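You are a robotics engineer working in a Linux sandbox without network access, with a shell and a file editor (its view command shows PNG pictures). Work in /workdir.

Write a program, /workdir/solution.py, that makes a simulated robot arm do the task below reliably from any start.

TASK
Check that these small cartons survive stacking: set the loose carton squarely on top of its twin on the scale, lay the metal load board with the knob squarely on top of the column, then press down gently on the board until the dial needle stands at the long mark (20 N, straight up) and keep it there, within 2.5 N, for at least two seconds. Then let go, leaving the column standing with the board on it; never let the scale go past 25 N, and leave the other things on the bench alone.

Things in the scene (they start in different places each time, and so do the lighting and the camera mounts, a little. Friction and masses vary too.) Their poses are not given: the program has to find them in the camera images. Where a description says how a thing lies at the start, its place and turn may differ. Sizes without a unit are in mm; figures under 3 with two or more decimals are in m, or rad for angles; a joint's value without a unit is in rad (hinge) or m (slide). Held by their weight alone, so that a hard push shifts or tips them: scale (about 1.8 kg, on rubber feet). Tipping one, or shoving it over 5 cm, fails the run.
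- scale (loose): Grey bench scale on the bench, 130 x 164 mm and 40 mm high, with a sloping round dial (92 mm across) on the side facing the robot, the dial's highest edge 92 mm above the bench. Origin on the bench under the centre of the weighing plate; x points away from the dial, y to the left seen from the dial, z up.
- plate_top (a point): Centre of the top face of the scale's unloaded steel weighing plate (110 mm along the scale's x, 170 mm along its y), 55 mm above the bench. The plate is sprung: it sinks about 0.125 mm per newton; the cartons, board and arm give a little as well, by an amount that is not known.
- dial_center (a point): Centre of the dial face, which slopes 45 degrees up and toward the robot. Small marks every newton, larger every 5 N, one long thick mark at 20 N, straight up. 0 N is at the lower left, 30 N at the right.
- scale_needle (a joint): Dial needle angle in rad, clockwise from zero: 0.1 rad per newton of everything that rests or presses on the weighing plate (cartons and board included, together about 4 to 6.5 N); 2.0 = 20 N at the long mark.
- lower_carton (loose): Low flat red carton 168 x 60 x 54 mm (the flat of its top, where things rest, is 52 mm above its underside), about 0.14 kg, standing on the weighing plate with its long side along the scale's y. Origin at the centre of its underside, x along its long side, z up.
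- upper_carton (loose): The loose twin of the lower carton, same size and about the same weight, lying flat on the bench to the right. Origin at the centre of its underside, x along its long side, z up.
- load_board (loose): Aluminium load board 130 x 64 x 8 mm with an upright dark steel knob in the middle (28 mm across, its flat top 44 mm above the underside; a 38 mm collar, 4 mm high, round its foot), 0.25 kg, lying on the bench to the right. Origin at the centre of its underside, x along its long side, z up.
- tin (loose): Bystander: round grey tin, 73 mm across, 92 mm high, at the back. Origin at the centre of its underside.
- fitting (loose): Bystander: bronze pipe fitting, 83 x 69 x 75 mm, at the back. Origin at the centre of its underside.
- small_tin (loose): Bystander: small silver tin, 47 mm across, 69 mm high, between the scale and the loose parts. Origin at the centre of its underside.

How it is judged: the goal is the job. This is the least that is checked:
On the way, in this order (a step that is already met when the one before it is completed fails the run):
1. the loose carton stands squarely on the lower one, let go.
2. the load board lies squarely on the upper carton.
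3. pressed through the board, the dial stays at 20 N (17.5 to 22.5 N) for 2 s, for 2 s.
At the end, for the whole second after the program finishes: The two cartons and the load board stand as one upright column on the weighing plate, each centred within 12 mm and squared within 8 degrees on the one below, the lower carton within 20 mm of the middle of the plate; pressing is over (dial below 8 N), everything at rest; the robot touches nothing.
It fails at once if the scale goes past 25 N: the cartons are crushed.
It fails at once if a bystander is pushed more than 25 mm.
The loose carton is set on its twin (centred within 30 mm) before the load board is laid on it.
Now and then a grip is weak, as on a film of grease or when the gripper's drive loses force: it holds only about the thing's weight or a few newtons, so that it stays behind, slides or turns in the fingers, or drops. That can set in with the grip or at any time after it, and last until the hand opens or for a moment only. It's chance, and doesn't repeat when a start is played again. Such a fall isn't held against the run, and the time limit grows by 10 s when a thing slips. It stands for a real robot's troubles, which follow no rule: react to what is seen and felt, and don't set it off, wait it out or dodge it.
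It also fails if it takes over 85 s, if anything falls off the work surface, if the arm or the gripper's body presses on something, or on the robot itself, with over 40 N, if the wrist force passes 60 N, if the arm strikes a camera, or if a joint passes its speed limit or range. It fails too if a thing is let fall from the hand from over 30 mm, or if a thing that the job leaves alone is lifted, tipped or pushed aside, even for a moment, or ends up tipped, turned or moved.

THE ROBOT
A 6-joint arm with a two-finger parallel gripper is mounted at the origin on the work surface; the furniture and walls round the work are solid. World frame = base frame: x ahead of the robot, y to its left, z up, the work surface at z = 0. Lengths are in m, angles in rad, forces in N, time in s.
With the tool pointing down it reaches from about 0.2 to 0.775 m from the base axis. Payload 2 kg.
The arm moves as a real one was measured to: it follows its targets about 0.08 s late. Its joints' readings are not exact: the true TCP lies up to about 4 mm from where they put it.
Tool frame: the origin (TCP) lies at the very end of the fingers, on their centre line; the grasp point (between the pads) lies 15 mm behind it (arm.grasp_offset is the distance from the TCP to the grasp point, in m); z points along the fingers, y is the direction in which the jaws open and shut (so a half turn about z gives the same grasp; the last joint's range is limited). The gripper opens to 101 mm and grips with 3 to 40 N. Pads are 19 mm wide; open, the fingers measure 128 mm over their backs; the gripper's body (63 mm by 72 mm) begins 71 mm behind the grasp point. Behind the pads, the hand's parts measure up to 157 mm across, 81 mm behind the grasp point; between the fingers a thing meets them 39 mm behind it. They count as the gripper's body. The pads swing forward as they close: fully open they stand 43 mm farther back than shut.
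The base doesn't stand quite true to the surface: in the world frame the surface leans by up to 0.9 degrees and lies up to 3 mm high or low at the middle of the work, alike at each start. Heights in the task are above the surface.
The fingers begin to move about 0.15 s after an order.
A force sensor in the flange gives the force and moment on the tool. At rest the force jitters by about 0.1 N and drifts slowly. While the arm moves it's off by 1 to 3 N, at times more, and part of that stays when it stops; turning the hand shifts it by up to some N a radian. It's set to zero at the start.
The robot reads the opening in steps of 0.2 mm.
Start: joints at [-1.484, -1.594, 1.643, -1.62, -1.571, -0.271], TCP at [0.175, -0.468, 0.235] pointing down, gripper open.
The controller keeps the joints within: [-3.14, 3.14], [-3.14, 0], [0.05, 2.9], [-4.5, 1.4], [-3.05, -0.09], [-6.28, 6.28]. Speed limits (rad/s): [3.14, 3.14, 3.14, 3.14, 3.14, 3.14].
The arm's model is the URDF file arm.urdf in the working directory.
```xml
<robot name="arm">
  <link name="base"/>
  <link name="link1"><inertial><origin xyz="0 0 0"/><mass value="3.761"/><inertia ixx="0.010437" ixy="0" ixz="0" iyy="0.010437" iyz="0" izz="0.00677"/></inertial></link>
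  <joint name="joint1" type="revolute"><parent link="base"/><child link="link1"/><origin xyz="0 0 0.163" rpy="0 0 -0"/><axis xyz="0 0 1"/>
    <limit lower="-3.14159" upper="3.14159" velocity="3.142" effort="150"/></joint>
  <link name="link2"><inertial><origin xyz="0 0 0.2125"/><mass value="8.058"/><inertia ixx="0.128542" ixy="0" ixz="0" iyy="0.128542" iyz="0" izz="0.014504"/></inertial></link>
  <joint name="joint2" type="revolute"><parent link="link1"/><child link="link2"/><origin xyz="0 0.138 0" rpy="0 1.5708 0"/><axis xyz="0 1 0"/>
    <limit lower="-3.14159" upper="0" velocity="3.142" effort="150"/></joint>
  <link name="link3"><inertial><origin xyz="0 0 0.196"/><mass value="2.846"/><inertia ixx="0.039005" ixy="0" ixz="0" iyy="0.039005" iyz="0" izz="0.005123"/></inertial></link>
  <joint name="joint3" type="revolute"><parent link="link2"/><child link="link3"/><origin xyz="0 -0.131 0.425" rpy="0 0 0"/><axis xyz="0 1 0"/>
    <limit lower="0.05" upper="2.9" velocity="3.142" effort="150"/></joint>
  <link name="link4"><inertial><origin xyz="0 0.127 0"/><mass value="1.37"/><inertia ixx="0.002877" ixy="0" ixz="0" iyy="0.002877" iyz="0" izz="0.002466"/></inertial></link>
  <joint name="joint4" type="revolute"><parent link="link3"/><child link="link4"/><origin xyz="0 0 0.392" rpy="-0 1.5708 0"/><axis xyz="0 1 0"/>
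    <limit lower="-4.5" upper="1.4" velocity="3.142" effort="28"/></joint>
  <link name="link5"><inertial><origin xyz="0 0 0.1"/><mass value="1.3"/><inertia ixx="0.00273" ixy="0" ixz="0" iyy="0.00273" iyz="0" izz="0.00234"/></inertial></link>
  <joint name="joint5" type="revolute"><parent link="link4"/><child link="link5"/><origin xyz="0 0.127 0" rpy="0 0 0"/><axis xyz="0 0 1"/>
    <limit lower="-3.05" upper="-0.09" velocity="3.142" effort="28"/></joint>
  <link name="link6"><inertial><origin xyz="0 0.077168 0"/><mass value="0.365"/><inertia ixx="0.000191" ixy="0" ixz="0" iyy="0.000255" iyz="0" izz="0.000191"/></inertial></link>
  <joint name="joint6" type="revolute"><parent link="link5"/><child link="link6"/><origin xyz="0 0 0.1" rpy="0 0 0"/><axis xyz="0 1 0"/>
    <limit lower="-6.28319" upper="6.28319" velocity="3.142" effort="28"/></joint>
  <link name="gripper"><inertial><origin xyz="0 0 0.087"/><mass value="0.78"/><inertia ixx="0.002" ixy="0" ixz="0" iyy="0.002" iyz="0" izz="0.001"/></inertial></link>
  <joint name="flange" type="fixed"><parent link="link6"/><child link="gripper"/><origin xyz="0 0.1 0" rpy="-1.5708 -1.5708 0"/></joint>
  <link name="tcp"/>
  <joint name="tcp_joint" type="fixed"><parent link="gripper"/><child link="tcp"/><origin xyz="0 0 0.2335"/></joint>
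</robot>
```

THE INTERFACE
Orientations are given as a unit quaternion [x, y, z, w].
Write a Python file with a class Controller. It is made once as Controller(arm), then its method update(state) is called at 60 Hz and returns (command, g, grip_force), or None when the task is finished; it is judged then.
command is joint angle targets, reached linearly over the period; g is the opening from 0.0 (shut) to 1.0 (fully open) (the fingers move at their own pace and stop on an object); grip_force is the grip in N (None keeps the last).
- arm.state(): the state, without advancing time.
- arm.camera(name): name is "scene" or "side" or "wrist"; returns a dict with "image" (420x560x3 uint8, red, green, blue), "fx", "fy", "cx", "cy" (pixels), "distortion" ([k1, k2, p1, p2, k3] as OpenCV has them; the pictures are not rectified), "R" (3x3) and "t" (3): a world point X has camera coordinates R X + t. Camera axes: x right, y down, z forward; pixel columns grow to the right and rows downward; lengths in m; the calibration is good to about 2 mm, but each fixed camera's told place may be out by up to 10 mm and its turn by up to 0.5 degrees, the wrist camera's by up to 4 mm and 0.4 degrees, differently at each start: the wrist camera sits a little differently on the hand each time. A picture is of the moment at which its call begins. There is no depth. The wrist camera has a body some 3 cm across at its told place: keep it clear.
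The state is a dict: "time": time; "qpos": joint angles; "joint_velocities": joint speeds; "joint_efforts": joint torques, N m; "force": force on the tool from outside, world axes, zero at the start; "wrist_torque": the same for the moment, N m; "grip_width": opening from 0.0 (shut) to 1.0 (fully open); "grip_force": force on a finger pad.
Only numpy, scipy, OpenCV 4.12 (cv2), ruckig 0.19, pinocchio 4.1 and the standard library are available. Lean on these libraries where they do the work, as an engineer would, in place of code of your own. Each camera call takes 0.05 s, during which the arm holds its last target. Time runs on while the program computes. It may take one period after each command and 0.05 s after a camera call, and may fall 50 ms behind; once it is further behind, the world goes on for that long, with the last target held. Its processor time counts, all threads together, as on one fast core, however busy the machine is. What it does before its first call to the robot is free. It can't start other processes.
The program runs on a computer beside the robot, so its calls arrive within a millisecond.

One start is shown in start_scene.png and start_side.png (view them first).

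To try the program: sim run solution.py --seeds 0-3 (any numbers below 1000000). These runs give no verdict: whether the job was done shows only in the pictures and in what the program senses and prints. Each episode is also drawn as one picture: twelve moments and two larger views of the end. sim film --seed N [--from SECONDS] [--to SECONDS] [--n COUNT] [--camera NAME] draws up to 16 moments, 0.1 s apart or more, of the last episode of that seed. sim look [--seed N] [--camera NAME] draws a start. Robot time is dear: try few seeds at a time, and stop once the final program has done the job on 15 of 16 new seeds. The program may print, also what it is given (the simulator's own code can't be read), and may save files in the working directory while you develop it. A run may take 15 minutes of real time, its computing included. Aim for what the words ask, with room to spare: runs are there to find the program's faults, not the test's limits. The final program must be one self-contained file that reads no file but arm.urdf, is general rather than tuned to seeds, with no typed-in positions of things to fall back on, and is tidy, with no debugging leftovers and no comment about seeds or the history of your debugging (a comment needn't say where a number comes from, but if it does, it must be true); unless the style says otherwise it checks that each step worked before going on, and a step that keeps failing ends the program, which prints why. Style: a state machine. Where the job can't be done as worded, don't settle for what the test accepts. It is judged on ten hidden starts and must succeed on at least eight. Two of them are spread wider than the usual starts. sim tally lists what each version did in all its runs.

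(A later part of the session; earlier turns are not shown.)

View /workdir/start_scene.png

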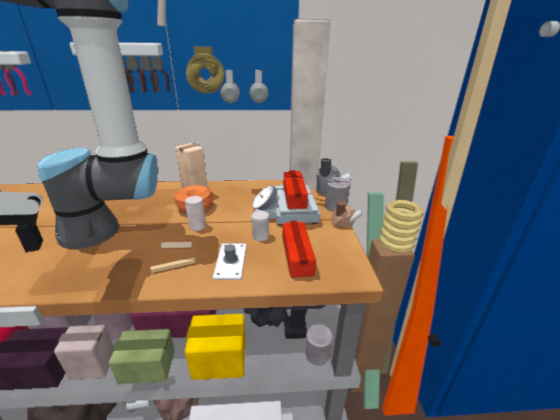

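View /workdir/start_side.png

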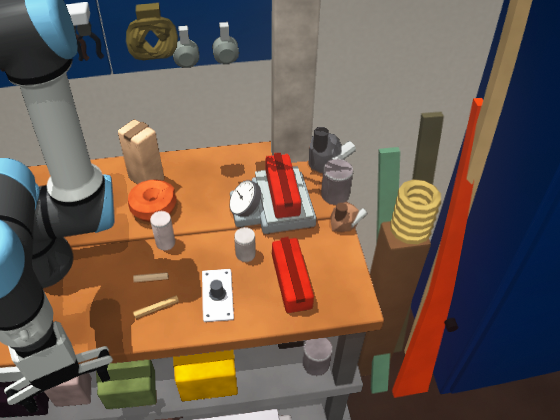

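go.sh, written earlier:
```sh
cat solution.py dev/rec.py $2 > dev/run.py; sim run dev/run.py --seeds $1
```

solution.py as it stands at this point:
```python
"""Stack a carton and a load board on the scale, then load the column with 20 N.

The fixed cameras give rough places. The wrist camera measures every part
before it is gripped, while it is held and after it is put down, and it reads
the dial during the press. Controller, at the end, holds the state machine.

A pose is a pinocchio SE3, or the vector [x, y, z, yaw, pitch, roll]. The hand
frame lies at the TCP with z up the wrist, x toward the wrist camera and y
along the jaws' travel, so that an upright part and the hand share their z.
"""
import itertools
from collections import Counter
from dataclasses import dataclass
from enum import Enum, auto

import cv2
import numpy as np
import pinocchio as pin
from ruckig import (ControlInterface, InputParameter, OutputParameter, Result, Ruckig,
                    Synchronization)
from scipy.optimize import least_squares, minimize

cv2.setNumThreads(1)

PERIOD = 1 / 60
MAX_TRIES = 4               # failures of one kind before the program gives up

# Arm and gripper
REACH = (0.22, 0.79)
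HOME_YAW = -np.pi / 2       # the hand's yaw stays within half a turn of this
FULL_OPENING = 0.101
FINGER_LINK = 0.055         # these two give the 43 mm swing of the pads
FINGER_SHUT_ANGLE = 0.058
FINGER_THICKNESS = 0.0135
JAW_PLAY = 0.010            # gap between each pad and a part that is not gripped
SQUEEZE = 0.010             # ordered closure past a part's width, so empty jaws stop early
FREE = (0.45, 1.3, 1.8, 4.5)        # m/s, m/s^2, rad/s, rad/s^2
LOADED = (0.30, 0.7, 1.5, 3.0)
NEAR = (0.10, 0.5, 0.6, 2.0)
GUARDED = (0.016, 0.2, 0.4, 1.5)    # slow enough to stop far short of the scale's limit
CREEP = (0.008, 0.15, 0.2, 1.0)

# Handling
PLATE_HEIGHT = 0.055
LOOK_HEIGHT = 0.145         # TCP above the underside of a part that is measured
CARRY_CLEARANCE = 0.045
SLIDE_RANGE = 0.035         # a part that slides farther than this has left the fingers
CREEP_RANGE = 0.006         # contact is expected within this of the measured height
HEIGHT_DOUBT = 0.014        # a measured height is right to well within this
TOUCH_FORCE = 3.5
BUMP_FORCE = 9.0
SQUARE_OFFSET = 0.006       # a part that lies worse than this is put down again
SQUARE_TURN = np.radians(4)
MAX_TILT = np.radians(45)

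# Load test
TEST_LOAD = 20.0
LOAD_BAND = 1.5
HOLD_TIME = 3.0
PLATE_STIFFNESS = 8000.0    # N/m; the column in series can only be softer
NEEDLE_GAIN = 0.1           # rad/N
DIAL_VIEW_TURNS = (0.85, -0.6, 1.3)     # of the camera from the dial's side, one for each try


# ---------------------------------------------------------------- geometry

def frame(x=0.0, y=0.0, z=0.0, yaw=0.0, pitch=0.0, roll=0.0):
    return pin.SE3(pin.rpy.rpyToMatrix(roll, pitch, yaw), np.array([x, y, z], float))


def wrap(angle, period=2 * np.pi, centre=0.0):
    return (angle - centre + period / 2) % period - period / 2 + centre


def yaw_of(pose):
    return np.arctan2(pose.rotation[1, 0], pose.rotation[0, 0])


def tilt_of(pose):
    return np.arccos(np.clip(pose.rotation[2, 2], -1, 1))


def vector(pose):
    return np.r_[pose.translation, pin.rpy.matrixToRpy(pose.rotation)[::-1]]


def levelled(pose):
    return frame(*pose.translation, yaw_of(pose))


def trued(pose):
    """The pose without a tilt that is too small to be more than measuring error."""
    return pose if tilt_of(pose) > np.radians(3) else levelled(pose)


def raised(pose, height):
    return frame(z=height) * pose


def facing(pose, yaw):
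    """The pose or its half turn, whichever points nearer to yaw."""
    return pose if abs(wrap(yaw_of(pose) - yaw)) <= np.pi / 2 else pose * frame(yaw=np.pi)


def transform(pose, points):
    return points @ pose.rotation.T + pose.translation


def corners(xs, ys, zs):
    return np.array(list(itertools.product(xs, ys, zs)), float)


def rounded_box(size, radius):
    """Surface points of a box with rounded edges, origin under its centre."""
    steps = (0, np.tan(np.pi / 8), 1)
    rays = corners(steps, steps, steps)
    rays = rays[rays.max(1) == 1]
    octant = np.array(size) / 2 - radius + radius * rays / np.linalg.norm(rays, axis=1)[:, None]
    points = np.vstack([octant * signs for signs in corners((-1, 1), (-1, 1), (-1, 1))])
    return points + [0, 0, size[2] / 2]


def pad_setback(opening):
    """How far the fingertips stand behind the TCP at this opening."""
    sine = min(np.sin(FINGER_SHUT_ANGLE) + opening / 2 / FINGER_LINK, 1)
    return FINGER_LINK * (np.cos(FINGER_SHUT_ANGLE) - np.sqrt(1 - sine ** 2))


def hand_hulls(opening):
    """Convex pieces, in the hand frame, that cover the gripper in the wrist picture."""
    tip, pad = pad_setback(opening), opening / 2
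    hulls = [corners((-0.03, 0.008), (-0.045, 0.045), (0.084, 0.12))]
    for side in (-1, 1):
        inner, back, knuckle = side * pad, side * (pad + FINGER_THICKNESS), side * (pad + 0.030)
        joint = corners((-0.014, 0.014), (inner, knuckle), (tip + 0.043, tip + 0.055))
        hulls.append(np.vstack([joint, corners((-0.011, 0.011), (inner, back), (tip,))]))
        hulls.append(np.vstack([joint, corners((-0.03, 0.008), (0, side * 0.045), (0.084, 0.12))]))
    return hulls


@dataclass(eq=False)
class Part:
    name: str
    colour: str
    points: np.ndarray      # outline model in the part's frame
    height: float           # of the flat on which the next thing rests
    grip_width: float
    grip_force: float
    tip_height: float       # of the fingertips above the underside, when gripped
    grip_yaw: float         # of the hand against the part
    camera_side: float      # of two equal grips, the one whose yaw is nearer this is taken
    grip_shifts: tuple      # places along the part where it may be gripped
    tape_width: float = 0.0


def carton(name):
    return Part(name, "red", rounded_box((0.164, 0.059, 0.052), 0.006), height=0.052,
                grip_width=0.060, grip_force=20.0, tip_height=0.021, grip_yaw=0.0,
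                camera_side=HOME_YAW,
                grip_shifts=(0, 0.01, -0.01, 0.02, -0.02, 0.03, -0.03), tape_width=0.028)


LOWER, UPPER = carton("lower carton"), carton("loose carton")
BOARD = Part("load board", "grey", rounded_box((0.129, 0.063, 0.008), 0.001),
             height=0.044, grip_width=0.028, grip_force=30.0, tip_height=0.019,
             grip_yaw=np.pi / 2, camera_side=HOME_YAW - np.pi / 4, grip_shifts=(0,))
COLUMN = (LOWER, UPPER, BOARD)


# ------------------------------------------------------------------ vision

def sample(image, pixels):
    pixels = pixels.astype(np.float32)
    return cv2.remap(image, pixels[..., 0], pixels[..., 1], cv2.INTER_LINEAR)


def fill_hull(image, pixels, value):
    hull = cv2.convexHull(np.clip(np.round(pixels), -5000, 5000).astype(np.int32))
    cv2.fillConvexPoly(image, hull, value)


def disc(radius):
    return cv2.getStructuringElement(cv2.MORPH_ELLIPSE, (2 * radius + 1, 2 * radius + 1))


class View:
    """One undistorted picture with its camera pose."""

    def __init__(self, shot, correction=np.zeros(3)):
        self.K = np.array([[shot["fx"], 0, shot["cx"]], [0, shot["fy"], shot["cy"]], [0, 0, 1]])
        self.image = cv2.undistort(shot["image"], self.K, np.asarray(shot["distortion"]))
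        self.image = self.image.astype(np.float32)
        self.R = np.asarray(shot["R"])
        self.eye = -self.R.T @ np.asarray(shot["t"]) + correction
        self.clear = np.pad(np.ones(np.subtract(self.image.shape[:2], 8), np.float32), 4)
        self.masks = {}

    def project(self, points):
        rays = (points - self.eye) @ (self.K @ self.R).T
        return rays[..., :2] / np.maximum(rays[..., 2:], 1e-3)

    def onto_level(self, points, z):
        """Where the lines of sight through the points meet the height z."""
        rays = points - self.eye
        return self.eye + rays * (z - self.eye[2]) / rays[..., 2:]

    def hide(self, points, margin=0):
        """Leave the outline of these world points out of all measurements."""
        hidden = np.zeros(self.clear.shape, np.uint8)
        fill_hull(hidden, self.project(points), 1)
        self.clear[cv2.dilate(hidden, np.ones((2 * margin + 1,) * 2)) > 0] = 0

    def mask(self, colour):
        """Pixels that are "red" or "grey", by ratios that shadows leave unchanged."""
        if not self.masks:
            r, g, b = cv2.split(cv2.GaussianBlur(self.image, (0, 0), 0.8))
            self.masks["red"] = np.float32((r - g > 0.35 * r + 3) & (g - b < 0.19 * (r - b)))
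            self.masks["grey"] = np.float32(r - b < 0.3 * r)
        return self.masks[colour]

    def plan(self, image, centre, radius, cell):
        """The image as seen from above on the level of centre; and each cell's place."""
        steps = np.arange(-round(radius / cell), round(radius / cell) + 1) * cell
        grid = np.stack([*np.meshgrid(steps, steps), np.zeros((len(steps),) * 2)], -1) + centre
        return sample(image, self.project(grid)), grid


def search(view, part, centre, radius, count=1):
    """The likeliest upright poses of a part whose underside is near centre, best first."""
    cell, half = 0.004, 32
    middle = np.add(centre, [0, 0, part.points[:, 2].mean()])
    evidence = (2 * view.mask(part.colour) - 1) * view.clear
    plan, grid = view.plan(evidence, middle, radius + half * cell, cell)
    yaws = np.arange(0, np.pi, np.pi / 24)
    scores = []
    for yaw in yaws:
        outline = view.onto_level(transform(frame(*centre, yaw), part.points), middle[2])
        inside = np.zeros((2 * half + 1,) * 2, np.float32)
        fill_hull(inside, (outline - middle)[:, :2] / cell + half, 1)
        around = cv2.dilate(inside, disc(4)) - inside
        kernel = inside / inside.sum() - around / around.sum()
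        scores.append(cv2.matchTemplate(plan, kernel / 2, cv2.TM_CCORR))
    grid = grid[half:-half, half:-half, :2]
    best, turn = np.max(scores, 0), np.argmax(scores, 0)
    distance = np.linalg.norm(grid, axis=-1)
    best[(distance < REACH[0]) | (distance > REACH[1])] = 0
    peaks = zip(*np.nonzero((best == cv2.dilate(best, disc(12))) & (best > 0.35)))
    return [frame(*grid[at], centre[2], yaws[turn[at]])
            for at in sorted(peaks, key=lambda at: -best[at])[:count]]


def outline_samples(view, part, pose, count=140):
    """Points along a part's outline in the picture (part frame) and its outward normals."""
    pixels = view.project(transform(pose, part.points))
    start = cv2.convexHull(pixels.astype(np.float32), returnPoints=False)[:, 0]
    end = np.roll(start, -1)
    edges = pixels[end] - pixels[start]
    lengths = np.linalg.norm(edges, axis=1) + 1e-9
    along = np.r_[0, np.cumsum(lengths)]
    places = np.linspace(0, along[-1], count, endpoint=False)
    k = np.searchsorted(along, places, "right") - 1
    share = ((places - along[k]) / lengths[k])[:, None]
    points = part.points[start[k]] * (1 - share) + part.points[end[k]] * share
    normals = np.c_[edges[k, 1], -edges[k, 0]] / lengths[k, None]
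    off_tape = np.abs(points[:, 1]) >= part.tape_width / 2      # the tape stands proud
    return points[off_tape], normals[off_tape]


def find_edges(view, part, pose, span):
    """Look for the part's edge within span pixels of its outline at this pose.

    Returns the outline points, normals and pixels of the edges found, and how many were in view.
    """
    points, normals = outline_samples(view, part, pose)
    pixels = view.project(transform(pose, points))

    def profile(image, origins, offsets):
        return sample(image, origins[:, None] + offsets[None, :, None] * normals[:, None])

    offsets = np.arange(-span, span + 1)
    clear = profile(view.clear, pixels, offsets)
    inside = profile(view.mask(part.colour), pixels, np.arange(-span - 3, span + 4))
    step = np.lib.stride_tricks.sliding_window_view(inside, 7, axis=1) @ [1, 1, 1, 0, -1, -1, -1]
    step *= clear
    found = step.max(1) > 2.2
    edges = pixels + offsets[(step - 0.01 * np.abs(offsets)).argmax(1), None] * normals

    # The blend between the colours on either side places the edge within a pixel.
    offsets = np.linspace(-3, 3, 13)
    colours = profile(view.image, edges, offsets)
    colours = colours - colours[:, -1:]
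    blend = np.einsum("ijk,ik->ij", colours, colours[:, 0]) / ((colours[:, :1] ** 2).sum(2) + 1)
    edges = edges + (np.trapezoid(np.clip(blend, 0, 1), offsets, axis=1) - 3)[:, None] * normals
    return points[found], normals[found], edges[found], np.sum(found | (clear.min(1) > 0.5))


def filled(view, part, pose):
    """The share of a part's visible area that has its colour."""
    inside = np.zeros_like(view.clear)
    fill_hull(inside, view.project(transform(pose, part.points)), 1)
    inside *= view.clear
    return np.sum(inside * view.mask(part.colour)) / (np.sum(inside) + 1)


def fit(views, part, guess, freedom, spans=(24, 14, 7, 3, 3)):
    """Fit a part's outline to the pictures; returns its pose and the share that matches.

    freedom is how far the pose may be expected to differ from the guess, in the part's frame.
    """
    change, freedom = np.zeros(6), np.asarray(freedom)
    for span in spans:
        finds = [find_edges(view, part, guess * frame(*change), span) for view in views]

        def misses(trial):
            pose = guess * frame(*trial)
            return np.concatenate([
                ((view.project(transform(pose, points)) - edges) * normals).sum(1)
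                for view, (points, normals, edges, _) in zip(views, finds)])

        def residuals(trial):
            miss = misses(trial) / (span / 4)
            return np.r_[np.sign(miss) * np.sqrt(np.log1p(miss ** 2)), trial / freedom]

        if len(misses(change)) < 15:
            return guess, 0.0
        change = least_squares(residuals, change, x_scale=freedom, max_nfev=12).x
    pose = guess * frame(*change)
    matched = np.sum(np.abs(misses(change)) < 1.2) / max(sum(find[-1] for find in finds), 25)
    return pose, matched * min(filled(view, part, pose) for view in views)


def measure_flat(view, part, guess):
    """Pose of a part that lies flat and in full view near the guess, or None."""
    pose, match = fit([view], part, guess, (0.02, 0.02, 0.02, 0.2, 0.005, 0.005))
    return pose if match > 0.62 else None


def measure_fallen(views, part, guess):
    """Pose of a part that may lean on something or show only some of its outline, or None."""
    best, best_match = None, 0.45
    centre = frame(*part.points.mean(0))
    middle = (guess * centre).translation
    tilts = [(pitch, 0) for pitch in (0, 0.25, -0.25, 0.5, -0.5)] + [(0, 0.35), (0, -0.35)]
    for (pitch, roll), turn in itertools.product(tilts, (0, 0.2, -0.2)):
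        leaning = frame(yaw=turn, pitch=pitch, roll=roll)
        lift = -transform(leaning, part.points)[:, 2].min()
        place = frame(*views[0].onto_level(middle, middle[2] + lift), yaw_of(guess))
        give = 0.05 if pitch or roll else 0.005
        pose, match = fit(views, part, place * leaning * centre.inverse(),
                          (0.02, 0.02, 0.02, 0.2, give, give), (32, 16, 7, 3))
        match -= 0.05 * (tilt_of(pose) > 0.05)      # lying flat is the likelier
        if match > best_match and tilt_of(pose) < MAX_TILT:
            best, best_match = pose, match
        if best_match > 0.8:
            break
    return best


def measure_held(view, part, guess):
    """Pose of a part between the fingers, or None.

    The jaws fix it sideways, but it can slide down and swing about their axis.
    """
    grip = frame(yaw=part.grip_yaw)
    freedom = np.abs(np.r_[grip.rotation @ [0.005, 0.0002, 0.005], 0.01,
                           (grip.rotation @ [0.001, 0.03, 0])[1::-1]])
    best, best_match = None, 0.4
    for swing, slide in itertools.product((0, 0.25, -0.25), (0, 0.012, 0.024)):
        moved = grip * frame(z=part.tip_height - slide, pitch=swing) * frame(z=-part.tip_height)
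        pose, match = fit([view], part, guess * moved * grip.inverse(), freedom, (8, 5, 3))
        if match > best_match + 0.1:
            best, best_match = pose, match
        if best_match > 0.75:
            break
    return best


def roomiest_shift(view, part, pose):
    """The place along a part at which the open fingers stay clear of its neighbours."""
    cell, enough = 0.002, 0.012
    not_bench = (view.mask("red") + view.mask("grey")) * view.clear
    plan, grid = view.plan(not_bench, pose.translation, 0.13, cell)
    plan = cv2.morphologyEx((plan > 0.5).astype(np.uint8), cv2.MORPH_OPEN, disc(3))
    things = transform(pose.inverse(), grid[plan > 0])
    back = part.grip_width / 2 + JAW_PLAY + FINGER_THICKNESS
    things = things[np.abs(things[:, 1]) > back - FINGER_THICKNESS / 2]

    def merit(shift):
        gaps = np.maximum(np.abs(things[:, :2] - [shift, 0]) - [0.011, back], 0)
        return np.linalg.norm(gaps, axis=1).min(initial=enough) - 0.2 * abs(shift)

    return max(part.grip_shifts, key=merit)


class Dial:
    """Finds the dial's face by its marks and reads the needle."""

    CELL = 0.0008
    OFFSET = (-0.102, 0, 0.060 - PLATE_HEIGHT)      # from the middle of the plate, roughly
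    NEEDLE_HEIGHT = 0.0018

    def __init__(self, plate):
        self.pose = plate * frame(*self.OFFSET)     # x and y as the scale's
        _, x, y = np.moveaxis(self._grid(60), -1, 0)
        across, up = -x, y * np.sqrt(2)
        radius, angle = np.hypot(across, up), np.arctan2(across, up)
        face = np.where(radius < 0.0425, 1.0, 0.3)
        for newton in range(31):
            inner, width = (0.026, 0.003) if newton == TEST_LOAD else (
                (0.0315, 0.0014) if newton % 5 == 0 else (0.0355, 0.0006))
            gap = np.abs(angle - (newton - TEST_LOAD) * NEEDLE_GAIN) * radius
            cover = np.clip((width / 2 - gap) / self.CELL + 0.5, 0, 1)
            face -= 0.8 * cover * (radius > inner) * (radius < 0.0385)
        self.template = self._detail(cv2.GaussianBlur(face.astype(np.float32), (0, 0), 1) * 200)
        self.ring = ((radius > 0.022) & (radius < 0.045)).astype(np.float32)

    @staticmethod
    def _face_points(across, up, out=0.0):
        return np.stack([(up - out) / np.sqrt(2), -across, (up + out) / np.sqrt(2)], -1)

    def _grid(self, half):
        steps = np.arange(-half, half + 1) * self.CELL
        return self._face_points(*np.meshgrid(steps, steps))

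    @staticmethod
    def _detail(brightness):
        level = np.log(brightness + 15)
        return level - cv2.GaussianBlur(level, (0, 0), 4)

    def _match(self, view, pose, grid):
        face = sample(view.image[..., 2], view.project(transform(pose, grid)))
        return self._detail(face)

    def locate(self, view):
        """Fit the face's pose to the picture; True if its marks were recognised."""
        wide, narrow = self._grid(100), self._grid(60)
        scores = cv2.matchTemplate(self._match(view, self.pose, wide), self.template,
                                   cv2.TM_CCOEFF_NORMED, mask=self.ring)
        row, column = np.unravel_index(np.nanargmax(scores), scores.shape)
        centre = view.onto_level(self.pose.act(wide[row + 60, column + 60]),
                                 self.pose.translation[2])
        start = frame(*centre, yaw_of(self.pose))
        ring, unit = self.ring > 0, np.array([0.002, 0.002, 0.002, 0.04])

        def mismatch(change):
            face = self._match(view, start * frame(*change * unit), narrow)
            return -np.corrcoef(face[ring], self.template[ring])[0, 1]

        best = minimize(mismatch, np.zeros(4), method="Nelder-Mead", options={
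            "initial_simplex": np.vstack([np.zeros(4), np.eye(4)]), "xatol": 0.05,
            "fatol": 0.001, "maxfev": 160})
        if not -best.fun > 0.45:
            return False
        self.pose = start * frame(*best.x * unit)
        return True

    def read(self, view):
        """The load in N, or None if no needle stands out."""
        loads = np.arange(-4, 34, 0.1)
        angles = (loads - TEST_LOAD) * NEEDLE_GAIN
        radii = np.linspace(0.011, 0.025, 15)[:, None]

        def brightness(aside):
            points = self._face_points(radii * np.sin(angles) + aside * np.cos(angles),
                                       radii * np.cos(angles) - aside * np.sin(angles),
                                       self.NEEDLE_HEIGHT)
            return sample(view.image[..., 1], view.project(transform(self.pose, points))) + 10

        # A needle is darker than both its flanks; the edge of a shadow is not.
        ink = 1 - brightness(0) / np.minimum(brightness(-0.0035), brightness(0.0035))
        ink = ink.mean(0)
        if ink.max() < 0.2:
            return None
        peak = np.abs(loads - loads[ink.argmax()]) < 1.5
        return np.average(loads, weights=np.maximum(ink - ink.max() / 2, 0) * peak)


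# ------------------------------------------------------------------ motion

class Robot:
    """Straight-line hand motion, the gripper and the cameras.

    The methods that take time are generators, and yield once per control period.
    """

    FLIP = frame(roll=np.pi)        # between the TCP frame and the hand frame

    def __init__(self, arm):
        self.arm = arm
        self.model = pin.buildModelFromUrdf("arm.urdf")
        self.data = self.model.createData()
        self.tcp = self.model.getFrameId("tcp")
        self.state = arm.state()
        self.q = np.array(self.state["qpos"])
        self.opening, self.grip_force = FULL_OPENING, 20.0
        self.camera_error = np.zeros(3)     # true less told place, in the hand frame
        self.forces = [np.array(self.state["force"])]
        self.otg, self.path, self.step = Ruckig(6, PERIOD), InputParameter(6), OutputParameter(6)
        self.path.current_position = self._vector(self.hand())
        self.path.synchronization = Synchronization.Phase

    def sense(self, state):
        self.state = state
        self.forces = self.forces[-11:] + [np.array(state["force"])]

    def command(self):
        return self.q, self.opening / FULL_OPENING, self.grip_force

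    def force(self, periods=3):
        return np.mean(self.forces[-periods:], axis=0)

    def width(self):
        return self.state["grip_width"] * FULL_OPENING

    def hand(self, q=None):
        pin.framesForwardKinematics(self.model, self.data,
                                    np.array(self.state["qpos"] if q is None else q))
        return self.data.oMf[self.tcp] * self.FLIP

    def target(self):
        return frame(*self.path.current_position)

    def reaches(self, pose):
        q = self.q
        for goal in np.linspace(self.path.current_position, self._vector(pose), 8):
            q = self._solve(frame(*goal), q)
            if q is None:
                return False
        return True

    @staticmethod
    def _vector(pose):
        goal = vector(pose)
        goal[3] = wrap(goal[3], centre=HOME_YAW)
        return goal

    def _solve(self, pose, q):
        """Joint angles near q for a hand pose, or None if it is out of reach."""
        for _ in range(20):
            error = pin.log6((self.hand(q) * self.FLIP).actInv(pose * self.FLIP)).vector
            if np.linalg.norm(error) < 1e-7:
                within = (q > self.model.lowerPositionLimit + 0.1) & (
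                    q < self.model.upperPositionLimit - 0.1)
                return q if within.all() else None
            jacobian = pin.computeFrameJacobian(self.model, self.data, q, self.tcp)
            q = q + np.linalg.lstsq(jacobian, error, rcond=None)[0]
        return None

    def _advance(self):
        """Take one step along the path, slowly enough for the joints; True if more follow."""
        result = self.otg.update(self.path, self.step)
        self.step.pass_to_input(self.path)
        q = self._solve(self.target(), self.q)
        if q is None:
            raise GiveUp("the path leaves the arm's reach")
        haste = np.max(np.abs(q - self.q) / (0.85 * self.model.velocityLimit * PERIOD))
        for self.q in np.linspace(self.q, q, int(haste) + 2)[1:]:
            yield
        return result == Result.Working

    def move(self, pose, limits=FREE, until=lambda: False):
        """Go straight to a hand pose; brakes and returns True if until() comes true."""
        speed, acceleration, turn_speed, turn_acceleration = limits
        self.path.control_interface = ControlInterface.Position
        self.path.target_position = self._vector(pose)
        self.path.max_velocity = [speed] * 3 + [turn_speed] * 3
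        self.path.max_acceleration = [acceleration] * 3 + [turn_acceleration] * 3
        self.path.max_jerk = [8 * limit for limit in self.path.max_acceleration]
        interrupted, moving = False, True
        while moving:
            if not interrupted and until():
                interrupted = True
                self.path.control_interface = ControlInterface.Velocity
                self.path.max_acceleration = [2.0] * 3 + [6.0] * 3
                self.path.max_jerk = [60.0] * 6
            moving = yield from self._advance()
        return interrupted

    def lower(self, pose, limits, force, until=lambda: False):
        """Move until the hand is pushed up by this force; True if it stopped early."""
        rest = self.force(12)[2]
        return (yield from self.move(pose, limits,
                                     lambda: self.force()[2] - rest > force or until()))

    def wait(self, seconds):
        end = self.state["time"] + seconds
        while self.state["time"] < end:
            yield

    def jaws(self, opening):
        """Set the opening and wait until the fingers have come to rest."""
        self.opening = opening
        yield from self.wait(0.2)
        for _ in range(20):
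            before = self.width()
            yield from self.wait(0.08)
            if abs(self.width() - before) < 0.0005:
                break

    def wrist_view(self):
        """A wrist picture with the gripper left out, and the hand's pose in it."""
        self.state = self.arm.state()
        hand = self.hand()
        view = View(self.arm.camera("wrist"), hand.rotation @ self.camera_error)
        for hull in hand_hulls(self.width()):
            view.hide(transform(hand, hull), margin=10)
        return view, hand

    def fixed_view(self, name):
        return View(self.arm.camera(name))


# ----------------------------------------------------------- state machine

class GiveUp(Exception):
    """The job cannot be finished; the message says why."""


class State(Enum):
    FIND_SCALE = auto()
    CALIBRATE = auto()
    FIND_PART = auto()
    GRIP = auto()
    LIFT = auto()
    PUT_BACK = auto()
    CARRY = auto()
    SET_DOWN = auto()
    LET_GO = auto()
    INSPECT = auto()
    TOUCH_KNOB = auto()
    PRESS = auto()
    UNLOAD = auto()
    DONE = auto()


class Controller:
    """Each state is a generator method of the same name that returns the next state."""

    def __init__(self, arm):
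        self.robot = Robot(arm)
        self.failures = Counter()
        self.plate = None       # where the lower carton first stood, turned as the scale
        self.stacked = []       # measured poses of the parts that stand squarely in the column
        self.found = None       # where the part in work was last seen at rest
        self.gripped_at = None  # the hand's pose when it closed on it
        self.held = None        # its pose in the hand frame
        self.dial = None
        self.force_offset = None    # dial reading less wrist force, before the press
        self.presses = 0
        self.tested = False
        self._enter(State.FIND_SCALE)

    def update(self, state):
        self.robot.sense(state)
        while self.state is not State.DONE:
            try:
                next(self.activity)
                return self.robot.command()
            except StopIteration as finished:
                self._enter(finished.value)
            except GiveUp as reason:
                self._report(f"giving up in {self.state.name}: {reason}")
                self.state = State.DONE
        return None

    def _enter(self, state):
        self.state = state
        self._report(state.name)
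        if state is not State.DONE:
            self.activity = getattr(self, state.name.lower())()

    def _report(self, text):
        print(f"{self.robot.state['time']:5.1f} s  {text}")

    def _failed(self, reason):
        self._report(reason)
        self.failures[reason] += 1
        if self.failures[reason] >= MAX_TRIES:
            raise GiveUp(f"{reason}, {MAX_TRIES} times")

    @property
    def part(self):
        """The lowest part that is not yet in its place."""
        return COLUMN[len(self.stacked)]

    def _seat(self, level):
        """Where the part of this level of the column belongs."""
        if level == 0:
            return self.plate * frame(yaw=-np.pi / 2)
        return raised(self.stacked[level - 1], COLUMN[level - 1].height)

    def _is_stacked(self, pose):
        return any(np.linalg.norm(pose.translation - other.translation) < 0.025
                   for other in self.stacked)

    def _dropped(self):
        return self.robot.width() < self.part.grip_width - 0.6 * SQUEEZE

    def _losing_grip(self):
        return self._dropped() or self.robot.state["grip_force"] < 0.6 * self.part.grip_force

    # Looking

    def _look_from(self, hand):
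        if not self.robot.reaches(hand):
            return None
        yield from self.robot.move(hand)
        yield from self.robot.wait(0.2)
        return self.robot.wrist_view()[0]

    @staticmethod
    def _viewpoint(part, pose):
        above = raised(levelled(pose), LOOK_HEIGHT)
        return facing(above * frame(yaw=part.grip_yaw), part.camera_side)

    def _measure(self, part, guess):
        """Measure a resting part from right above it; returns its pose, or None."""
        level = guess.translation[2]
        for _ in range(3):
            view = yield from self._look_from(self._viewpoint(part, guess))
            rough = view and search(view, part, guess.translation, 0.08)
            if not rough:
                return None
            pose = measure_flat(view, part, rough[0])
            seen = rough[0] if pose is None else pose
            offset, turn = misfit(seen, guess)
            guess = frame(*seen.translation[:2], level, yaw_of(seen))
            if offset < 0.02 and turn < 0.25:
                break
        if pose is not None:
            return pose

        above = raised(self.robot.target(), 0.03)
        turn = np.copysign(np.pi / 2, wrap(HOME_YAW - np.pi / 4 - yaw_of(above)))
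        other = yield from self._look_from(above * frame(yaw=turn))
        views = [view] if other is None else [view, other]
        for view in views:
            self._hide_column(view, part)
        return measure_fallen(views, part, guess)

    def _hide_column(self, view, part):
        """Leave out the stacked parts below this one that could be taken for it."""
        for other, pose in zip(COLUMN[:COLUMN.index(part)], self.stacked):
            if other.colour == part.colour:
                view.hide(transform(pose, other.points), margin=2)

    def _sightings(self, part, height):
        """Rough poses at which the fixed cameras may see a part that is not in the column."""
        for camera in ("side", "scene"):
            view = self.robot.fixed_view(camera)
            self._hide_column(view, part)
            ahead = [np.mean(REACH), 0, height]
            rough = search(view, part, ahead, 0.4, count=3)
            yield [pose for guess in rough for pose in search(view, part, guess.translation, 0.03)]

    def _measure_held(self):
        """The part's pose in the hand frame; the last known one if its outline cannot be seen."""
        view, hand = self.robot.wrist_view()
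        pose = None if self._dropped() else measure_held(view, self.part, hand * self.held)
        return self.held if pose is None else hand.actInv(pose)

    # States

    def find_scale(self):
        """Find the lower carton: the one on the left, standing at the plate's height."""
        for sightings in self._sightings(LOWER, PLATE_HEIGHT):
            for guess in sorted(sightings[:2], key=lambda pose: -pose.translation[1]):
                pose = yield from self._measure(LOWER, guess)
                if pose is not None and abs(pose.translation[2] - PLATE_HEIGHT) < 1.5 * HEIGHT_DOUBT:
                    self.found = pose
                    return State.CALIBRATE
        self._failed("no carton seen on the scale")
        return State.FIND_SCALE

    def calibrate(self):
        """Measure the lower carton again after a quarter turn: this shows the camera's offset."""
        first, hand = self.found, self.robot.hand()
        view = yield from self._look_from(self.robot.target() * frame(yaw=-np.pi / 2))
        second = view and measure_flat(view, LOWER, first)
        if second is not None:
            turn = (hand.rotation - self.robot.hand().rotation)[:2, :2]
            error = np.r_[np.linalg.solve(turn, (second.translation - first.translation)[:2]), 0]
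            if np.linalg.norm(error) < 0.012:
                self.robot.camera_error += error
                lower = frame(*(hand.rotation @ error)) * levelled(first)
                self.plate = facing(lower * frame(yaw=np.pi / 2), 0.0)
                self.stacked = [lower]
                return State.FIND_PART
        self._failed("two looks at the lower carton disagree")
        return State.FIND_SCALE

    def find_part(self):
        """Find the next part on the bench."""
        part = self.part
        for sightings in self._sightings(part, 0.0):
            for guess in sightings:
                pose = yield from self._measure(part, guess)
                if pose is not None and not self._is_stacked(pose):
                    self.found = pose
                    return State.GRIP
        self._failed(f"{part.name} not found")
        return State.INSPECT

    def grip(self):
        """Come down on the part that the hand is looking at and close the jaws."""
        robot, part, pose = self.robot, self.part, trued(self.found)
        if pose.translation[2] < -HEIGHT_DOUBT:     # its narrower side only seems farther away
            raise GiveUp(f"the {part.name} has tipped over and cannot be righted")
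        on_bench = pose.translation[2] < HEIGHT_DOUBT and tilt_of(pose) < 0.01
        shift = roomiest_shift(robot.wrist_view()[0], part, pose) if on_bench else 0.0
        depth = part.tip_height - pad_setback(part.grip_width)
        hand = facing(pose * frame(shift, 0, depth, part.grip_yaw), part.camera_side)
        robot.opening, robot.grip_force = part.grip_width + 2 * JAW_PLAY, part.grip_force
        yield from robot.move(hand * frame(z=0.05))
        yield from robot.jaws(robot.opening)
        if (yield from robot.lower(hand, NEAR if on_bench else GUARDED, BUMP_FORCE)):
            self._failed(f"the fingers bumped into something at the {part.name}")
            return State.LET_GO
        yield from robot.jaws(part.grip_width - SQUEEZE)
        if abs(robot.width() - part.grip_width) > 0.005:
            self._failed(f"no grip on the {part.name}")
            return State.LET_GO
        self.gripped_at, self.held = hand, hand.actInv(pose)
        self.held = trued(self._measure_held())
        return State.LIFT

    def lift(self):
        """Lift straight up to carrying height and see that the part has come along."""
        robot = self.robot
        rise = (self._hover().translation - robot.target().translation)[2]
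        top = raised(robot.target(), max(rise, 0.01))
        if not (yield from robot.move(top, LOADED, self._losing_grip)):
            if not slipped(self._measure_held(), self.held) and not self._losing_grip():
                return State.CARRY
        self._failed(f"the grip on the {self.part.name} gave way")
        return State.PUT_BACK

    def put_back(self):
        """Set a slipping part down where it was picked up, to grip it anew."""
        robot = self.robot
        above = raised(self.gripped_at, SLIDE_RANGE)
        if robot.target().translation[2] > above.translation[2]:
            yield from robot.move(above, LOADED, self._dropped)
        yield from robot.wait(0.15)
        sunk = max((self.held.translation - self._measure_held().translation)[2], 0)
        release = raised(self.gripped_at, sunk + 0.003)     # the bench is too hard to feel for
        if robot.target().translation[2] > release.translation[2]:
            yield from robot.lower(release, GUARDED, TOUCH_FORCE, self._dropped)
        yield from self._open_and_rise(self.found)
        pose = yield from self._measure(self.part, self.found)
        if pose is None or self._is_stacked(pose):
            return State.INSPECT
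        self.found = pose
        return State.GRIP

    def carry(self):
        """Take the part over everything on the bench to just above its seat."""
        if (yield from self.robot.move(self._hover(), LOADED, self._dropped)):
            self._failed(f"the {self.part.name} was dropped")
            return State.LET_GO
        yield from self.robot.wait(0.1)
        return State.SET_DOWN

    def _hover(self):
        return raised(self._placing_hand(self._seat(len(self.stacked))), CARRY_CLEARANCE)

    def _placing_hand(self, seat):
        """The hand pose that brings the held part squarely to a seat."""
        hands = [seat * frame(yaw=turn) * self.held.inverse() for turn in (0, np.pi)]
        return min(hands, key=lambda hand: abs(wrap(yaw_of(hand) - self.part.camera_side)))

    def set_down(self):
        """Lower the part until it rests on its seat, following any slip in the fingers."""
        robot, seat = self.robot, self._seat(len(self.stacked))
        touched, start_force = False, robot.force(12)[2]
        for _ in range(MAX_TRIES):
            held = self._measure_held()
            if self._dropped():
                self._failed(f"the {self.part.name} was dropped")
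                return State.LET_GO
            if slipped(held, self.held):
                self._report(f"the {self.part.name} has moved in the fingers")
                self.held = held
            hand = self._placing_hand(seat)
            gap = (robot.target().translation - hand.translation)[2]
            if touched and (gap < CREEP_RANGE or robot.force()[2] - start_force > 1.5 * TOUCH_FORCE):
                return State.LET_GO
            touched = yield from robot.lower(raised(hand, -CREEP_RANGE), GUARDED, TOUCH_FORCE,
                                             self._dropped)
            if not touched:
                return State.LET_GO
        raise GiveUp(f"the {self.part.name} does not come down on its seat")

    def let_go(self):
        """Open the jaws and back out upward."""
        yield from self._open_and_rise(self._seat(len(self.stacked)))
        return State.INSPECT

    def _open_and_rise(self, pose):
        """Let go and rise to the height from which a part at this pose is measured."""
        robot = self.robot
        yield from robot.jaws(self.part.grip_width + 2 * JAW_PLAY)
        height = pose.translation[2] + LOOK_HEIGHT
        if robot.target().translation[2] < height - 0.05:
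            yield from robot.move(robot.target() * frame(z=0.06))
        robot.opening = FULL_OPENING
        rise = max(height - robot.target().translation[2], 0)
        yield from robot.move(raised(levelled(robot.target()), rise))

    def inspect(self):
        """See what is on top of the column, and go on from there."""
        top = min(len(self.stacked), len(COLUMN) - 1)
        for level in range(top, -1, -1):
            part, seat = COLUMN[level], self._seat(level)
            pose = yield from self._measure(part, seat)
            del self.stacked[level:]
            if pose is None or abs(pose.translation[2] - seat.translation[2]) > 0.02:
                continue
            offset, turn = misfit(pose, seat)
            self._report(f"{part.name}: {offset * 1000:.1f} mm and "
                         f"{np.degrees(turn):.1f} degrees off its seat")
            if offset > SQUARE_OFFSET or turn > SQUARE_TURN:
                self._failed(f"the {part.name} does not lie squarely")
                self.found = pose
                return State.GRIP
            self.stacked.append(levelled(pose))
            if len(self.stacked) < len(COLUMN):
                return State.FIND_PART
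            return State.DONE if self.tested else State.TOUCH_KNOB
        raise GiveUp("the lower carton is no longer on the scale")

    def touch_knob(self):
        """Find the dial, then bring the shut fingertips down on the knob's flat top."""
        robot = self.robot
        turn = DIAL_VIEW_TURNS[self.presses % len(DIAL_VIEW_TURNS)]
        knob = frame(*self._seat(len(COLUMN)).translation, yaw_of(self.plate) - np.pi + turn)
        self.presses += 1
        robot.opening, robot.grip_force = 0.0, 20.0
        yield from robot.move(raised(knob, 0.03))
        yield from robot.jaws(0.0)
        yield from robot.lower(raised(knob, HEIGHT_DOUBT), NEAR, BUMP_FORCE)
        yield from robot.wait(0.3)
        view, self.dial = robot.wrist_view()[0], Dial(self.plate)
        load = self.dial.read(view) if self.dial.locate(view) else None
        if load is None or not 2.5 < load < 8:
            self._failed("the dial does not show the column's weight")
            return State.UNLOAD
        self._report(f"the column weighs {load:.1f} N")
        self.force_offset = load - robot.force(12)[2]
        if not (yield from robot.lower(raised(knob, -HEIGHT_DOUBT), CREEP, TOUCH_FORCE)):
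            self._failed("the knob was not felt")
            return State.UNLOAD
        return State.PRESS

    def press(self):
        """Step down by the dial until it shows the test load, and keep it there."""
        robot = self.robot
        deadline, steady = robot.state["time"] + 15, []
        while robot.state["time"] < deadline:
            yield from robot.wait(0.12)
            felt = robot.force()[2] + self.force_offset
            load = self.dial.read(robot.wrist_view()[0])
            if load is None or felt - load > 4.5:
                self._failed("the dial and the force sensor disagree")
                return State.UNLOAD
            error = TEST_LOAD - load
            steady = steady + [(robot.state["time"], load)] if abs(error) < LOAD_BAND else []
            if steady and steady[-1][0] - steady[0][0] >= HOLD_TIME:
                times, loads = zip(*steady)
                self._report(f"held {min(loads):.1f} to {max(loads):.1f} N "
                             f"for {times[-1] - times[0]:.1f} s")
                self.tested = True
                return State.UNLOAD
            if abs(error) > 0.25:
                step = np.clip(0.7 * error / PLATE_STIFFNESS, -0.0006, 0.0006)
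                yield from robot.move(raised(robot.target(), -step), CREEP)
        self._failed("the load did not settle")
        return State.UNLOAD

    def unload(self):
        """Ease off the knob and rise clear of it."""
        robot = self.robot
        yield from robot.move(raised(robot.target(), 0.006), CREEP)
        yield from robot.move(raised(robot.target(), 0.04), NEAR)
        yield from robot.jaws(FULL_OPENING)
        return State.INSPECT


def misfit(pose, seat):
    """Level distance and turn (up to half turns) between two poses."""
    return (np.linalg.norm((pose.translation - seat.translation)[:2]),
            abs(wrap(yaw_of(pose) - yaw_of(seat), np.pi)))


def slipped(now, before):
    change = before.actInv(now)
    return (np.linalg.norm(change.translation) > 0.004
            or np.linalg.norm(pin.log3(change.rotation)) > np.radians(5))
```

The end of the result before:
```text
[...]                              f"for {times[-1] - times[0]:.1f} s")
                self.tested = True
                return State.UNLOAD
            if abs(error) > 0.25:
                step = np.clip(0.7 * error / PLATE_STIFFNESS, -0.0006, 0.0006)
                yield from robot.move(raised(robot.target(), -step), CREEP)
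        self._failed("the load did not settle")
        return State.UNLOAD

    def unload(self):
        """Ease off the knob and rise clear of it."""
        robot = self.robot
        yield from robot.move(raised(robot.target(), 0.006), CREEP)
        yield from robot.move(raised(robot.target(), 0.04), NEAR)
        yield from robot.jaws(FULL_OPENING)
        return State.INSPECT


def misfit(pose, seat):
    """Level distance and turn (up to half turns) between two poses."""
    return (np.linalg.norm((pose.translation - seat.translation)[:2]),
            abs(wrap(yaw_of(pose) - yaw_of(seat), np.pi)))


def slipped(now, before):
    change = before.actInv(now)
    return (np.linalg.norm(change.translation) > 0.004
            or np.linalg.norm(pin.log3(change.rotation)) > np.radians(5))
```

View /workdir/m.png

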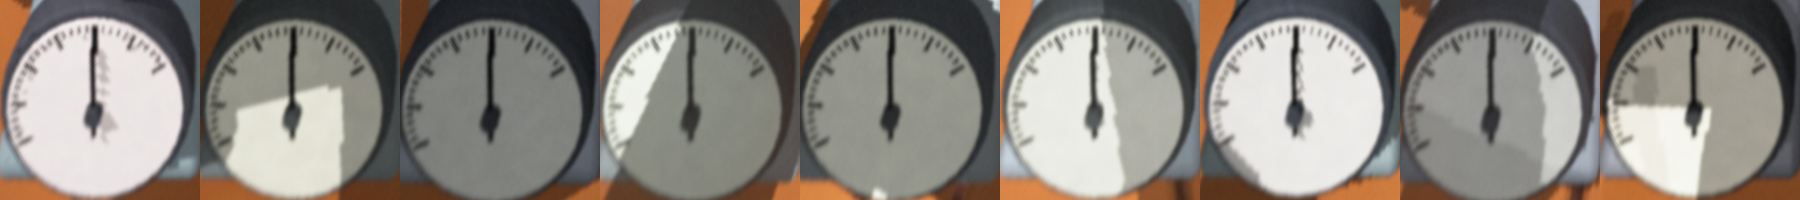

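```bash
cd /workdir; python - <<'E'
exec(open('dev/ed.py').read())
def cut(a,b):
    i=s.index(a); j=s.index(b,i) if b else len(s); t=s[i:j]; rep(t,''); return t
t=cut("def misfit",None); s=s.rstrip()+"\n"
t=t.replace("def slipped(now, before):\n",'def slipped(now, before):\n    """Whether a part\'s pose in the hand has changed by more than measuring error."""\n')
rep("def transform(pose",t+"\n\ndef transform(pose")
a=cut("    def _hover(self)","    def set_down"); b=cut("    def _open_and_rise","    def inspect"); c=cut("    def _dropped(self)","    # Looking")
rep("    # States\n","    # Handling\n\n"+c+a+b+"    # States\n")
rep("CARRY_CLEARANCE = 0.045\n","CARRY_CLEARANCE = 0.045     # a part that drops this far is clear of the fingertips\n")
cut("SLIDE_RANGE = ","CREEP_RANGE")
rep("self.gripped_at, SLIDE_RANGE","self.gripped_at, CARRY_CLEARANCE")
s=s.replace("CREEP_RANGE = 0.006         #","CONTACT_RANGE = 0.006       #").replace("CREEP_RANGE","CONTACT_RANGE")
rep("MAX_TILT =","PLATE_OFFSET = 0.010        # the same for the lower carton, against its first place\nMAX_TILT =")
rep("            if offset > SQUARE_OFFSET or turn > SQUARE_TURN:\n","            square = offset < SQUARE_OFFSET and turn < SQUARE_TURN\n            if not (offset < PLATE_OFFSET if part is LOWER else square):\n")
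rep('''            if touched and (gap < CONTACT_RANGE or robot.force()[2] - start_force > 1.5 * TOUCH_FORCE):
''','''            borne = robot.force()[2] - start_force > 1.5 * TOUCH_FORCE
            if touched and (gap < CONTACT_RANGE or borne):
''')
rep("if pose is not None and abs(pose.translation[2] - PLATE_HEIGHT) < 1.5 * HEIGHT_DOUBT:","if pose is not None and abs(pose.translation[2] - PLATE_HEIGHT) < LEVEL_RANGE:")
rep("seat.translation[2]) > 0.02:","seat.translation[2]) > LEVEL_RANGE:")
rep("TOUCH_FORCE = ","LEVEL_RANGE = 0.020         # a part within this of a seat's height is on that level\nTOUCH_FORCE = ")
rep("np.nanargmax(scores)","np.nan_to_num(scores, posinf=0).argmax()")
rep('''                camera_side=HOME_YAW,
                grip_shifts=(0, 0.01, -0.01, 0.02, -0.02, 0.03, -0.03), tape_width=0.028)''','''                camera_side=HOME_YAW, tape_width=0.028,
                grip_shifts=(0, 0.01, -0.01, 0.02, -0.02, 0.03, -0.03))''')
rep('''        _, x, y = np.moveaxis(self._grid(60), -1, 0)
        across, up = -x, y * np.sqrt(2)
''','''        across, up = self._cells(self.FACE)
''')
between("    def _grid(self, half)","    @staticmethod\n    def _detail",'''    def _cells(self, half):
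        steps = np.arange(-half, half + 1) * self.CELL
        return np.meshgrid(steps, steps)

''')
rep("wide, narrow = self._grid(100), self._grid(60)","wide, narrow = (self._face_points(*self._cells(half)) for half in (self.AREA, self.FACE))")
rep("wide[row + 60, column + 60]","wide[row + self.FACE, column + self.FACE]")
rep("    CELL = 0.0008\n","    CELL = 0.0008           # of the straightened picture of the face\n    FACE, AREA = 60, 100    # half sizes, in cells, of the face's template and of the search\n")
s=s.replace("self._match(","self._straightened(")
rep("def _match(self","def _straightened(self")
rep('''        for self.q in np.linspace(self.q, q, int(haste) + 2)[1:]:
            yield
''','''        for between in np.linspace(self.q, q, int(haste) + 2)[1:]:
            self.q = between
            yield
''')
rep("FREE = (0.45, 1.3, 1.8, 4.5)        # m/s, m/s^2, rad/s, rad/s^2","\n# Motion limits: m/s, m/s^2, rad/s, rad/s^2\nFREE = (0.45, 1.3, 1.8, 4.5)")
rep("        above = raised(self.robot.target(), 0.03)\n","        # It does not lie plainly: take a second view, a quarter turn away.\n        above = raised(self.robot.target(), 0.03)\n")
E
awk 'length>100' solution.py; python -m pyflakes solution.py 2>/dev/null
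cat > dev/i3.py <<'E'

# forced loss of grip force in the dev harness, once per part during the lift
_R=Controller
class Controller(_R):
    hit=set(); on=False
    def inject(s,st,r):
        if s.state.name=='LIFT' and s.part.name not in s.hit and s.robot.hand().translation[2]>.07: s.hit.add(s.part.name); s.on=True
        if s.state.name not in('LIFT','PUT_BACK'): s.on=False
        return (r[0],r[1],5.) if s.on else r
E
sh dev/go.sh 6,141,142 dev/i1.py; sh dev/go.sh 117 dev/i3.py
```

```text
seed 6: ran (26.43 s)
  peaks (forces smoothed over 0.04 s; joint_speed as a share of its limit): {'wrist_N': 11.75, 'joint_speed': 0.57}
  printed:
    inject 0.12 9.35
      9.9 s  the loose carton was dropped
     13.5 s  loose carton: 69.6 mm and 13.5 degrees off its seat
     13.5 s  the loose carton does not lie squarely
     25.0 s  loose carton: 0.3 mm and 0.1 degrees off its seat
    recovered
    rec 13054 cam err [-0.0002  0.0009  0.    ] min match 0.39
      padforce LOW 9.52 +2.08 CARRY 0.0 60.9
seed 141: ran (17.9 s)
  peaks (forces smoothed over 0.04 s; joint_speed as a share of its limit): {'wrist_N': 2.72, 'joint_speed': 0.7}
  printed:
    inject 0.12 10.4667
     11.3 s  the loose carton was dropped
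     14.8 s  lower carton: 3.2 mm and 1.6 degrees off its seat
     16.6 s  giving up in GRIP: the loose carton has tipped over and cannot be righted
    rec 70286 cam err [0.0018 0.0011 0.    ] min match 0.89
      padforce LOW 10.63 +1.63 CARRY 0.0 60.9
seed 142: ran (38.33 s, 0.12 s of it while the program computed)
  peaks (forces smoothed over 0.04 s; joint_speed as a share of its limit): {'wrist_N': 11.37, 'joint_speed': 0.64}
  printed:
    inject 0.04 10.4333
     10.9 s  the loose carton was dropped
     15.2 s  loose carton: 24.4 mm and 6.0 degrees off its seat
     15.2 s  the loose carton does not lie squarely
     20.9 s  the grip on the loose carton gave way
     36.9 s  loose carton: 0.1 mm and 0.1 degrees off its seat
    recovered
    rec 19384 cam err [0.0022 0.0008 0.    ] min match 0.4
      padforce LOW 10.6 +2.18 CARRY 0.0 60.9
      padforce LOW 20.87 +0.10 LIFT 12.1 59.9
seed 6 drawn, picture: /workdir/pics/film_33_6.png
seed 141 drawn, picture: /workdir/pics/film_33_141.png
seed 142 drawn, picture: /workdir/pics/film_33_142.png
3 run
seed 117: ran (60.65 s, 0.05 s of it while the program computed)
  peaks (forces smoothed over 0.04 s; joint_speed as a share of its limit): {'wrist_N': 15.04, 'joint_speed': 0.66}
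  printed:
      8.9 s  the grip on the loose carton gave way
     24.8 s  loose carton: 0.4 mm and 0.1 degrees off its seat
     30.1 s  the grip on the load board gave way
     46.3 s  load board: 1.6 mm and 0.0 degrees off its seat
     48.5 s  the column weighs 5.3 N
     55.2 s  held 18.6 to 19.8 N for 3.1 s
     59.3 s  load board: 1.6 mm and 0.0 degrees off its seat
     59.3 s  DONE
    rec 79167 cam err [-0.0016  0.0005  0.    ] min match 0.76
      padforce LOW 8.77 +0.65 LIFT 7.5 59.9
      padforce LOW 29.92 +0.63 LIFT 0.9 27.8
seed 117 drawn, picture: /workdir/pics/film_34_117.png
1 run
```

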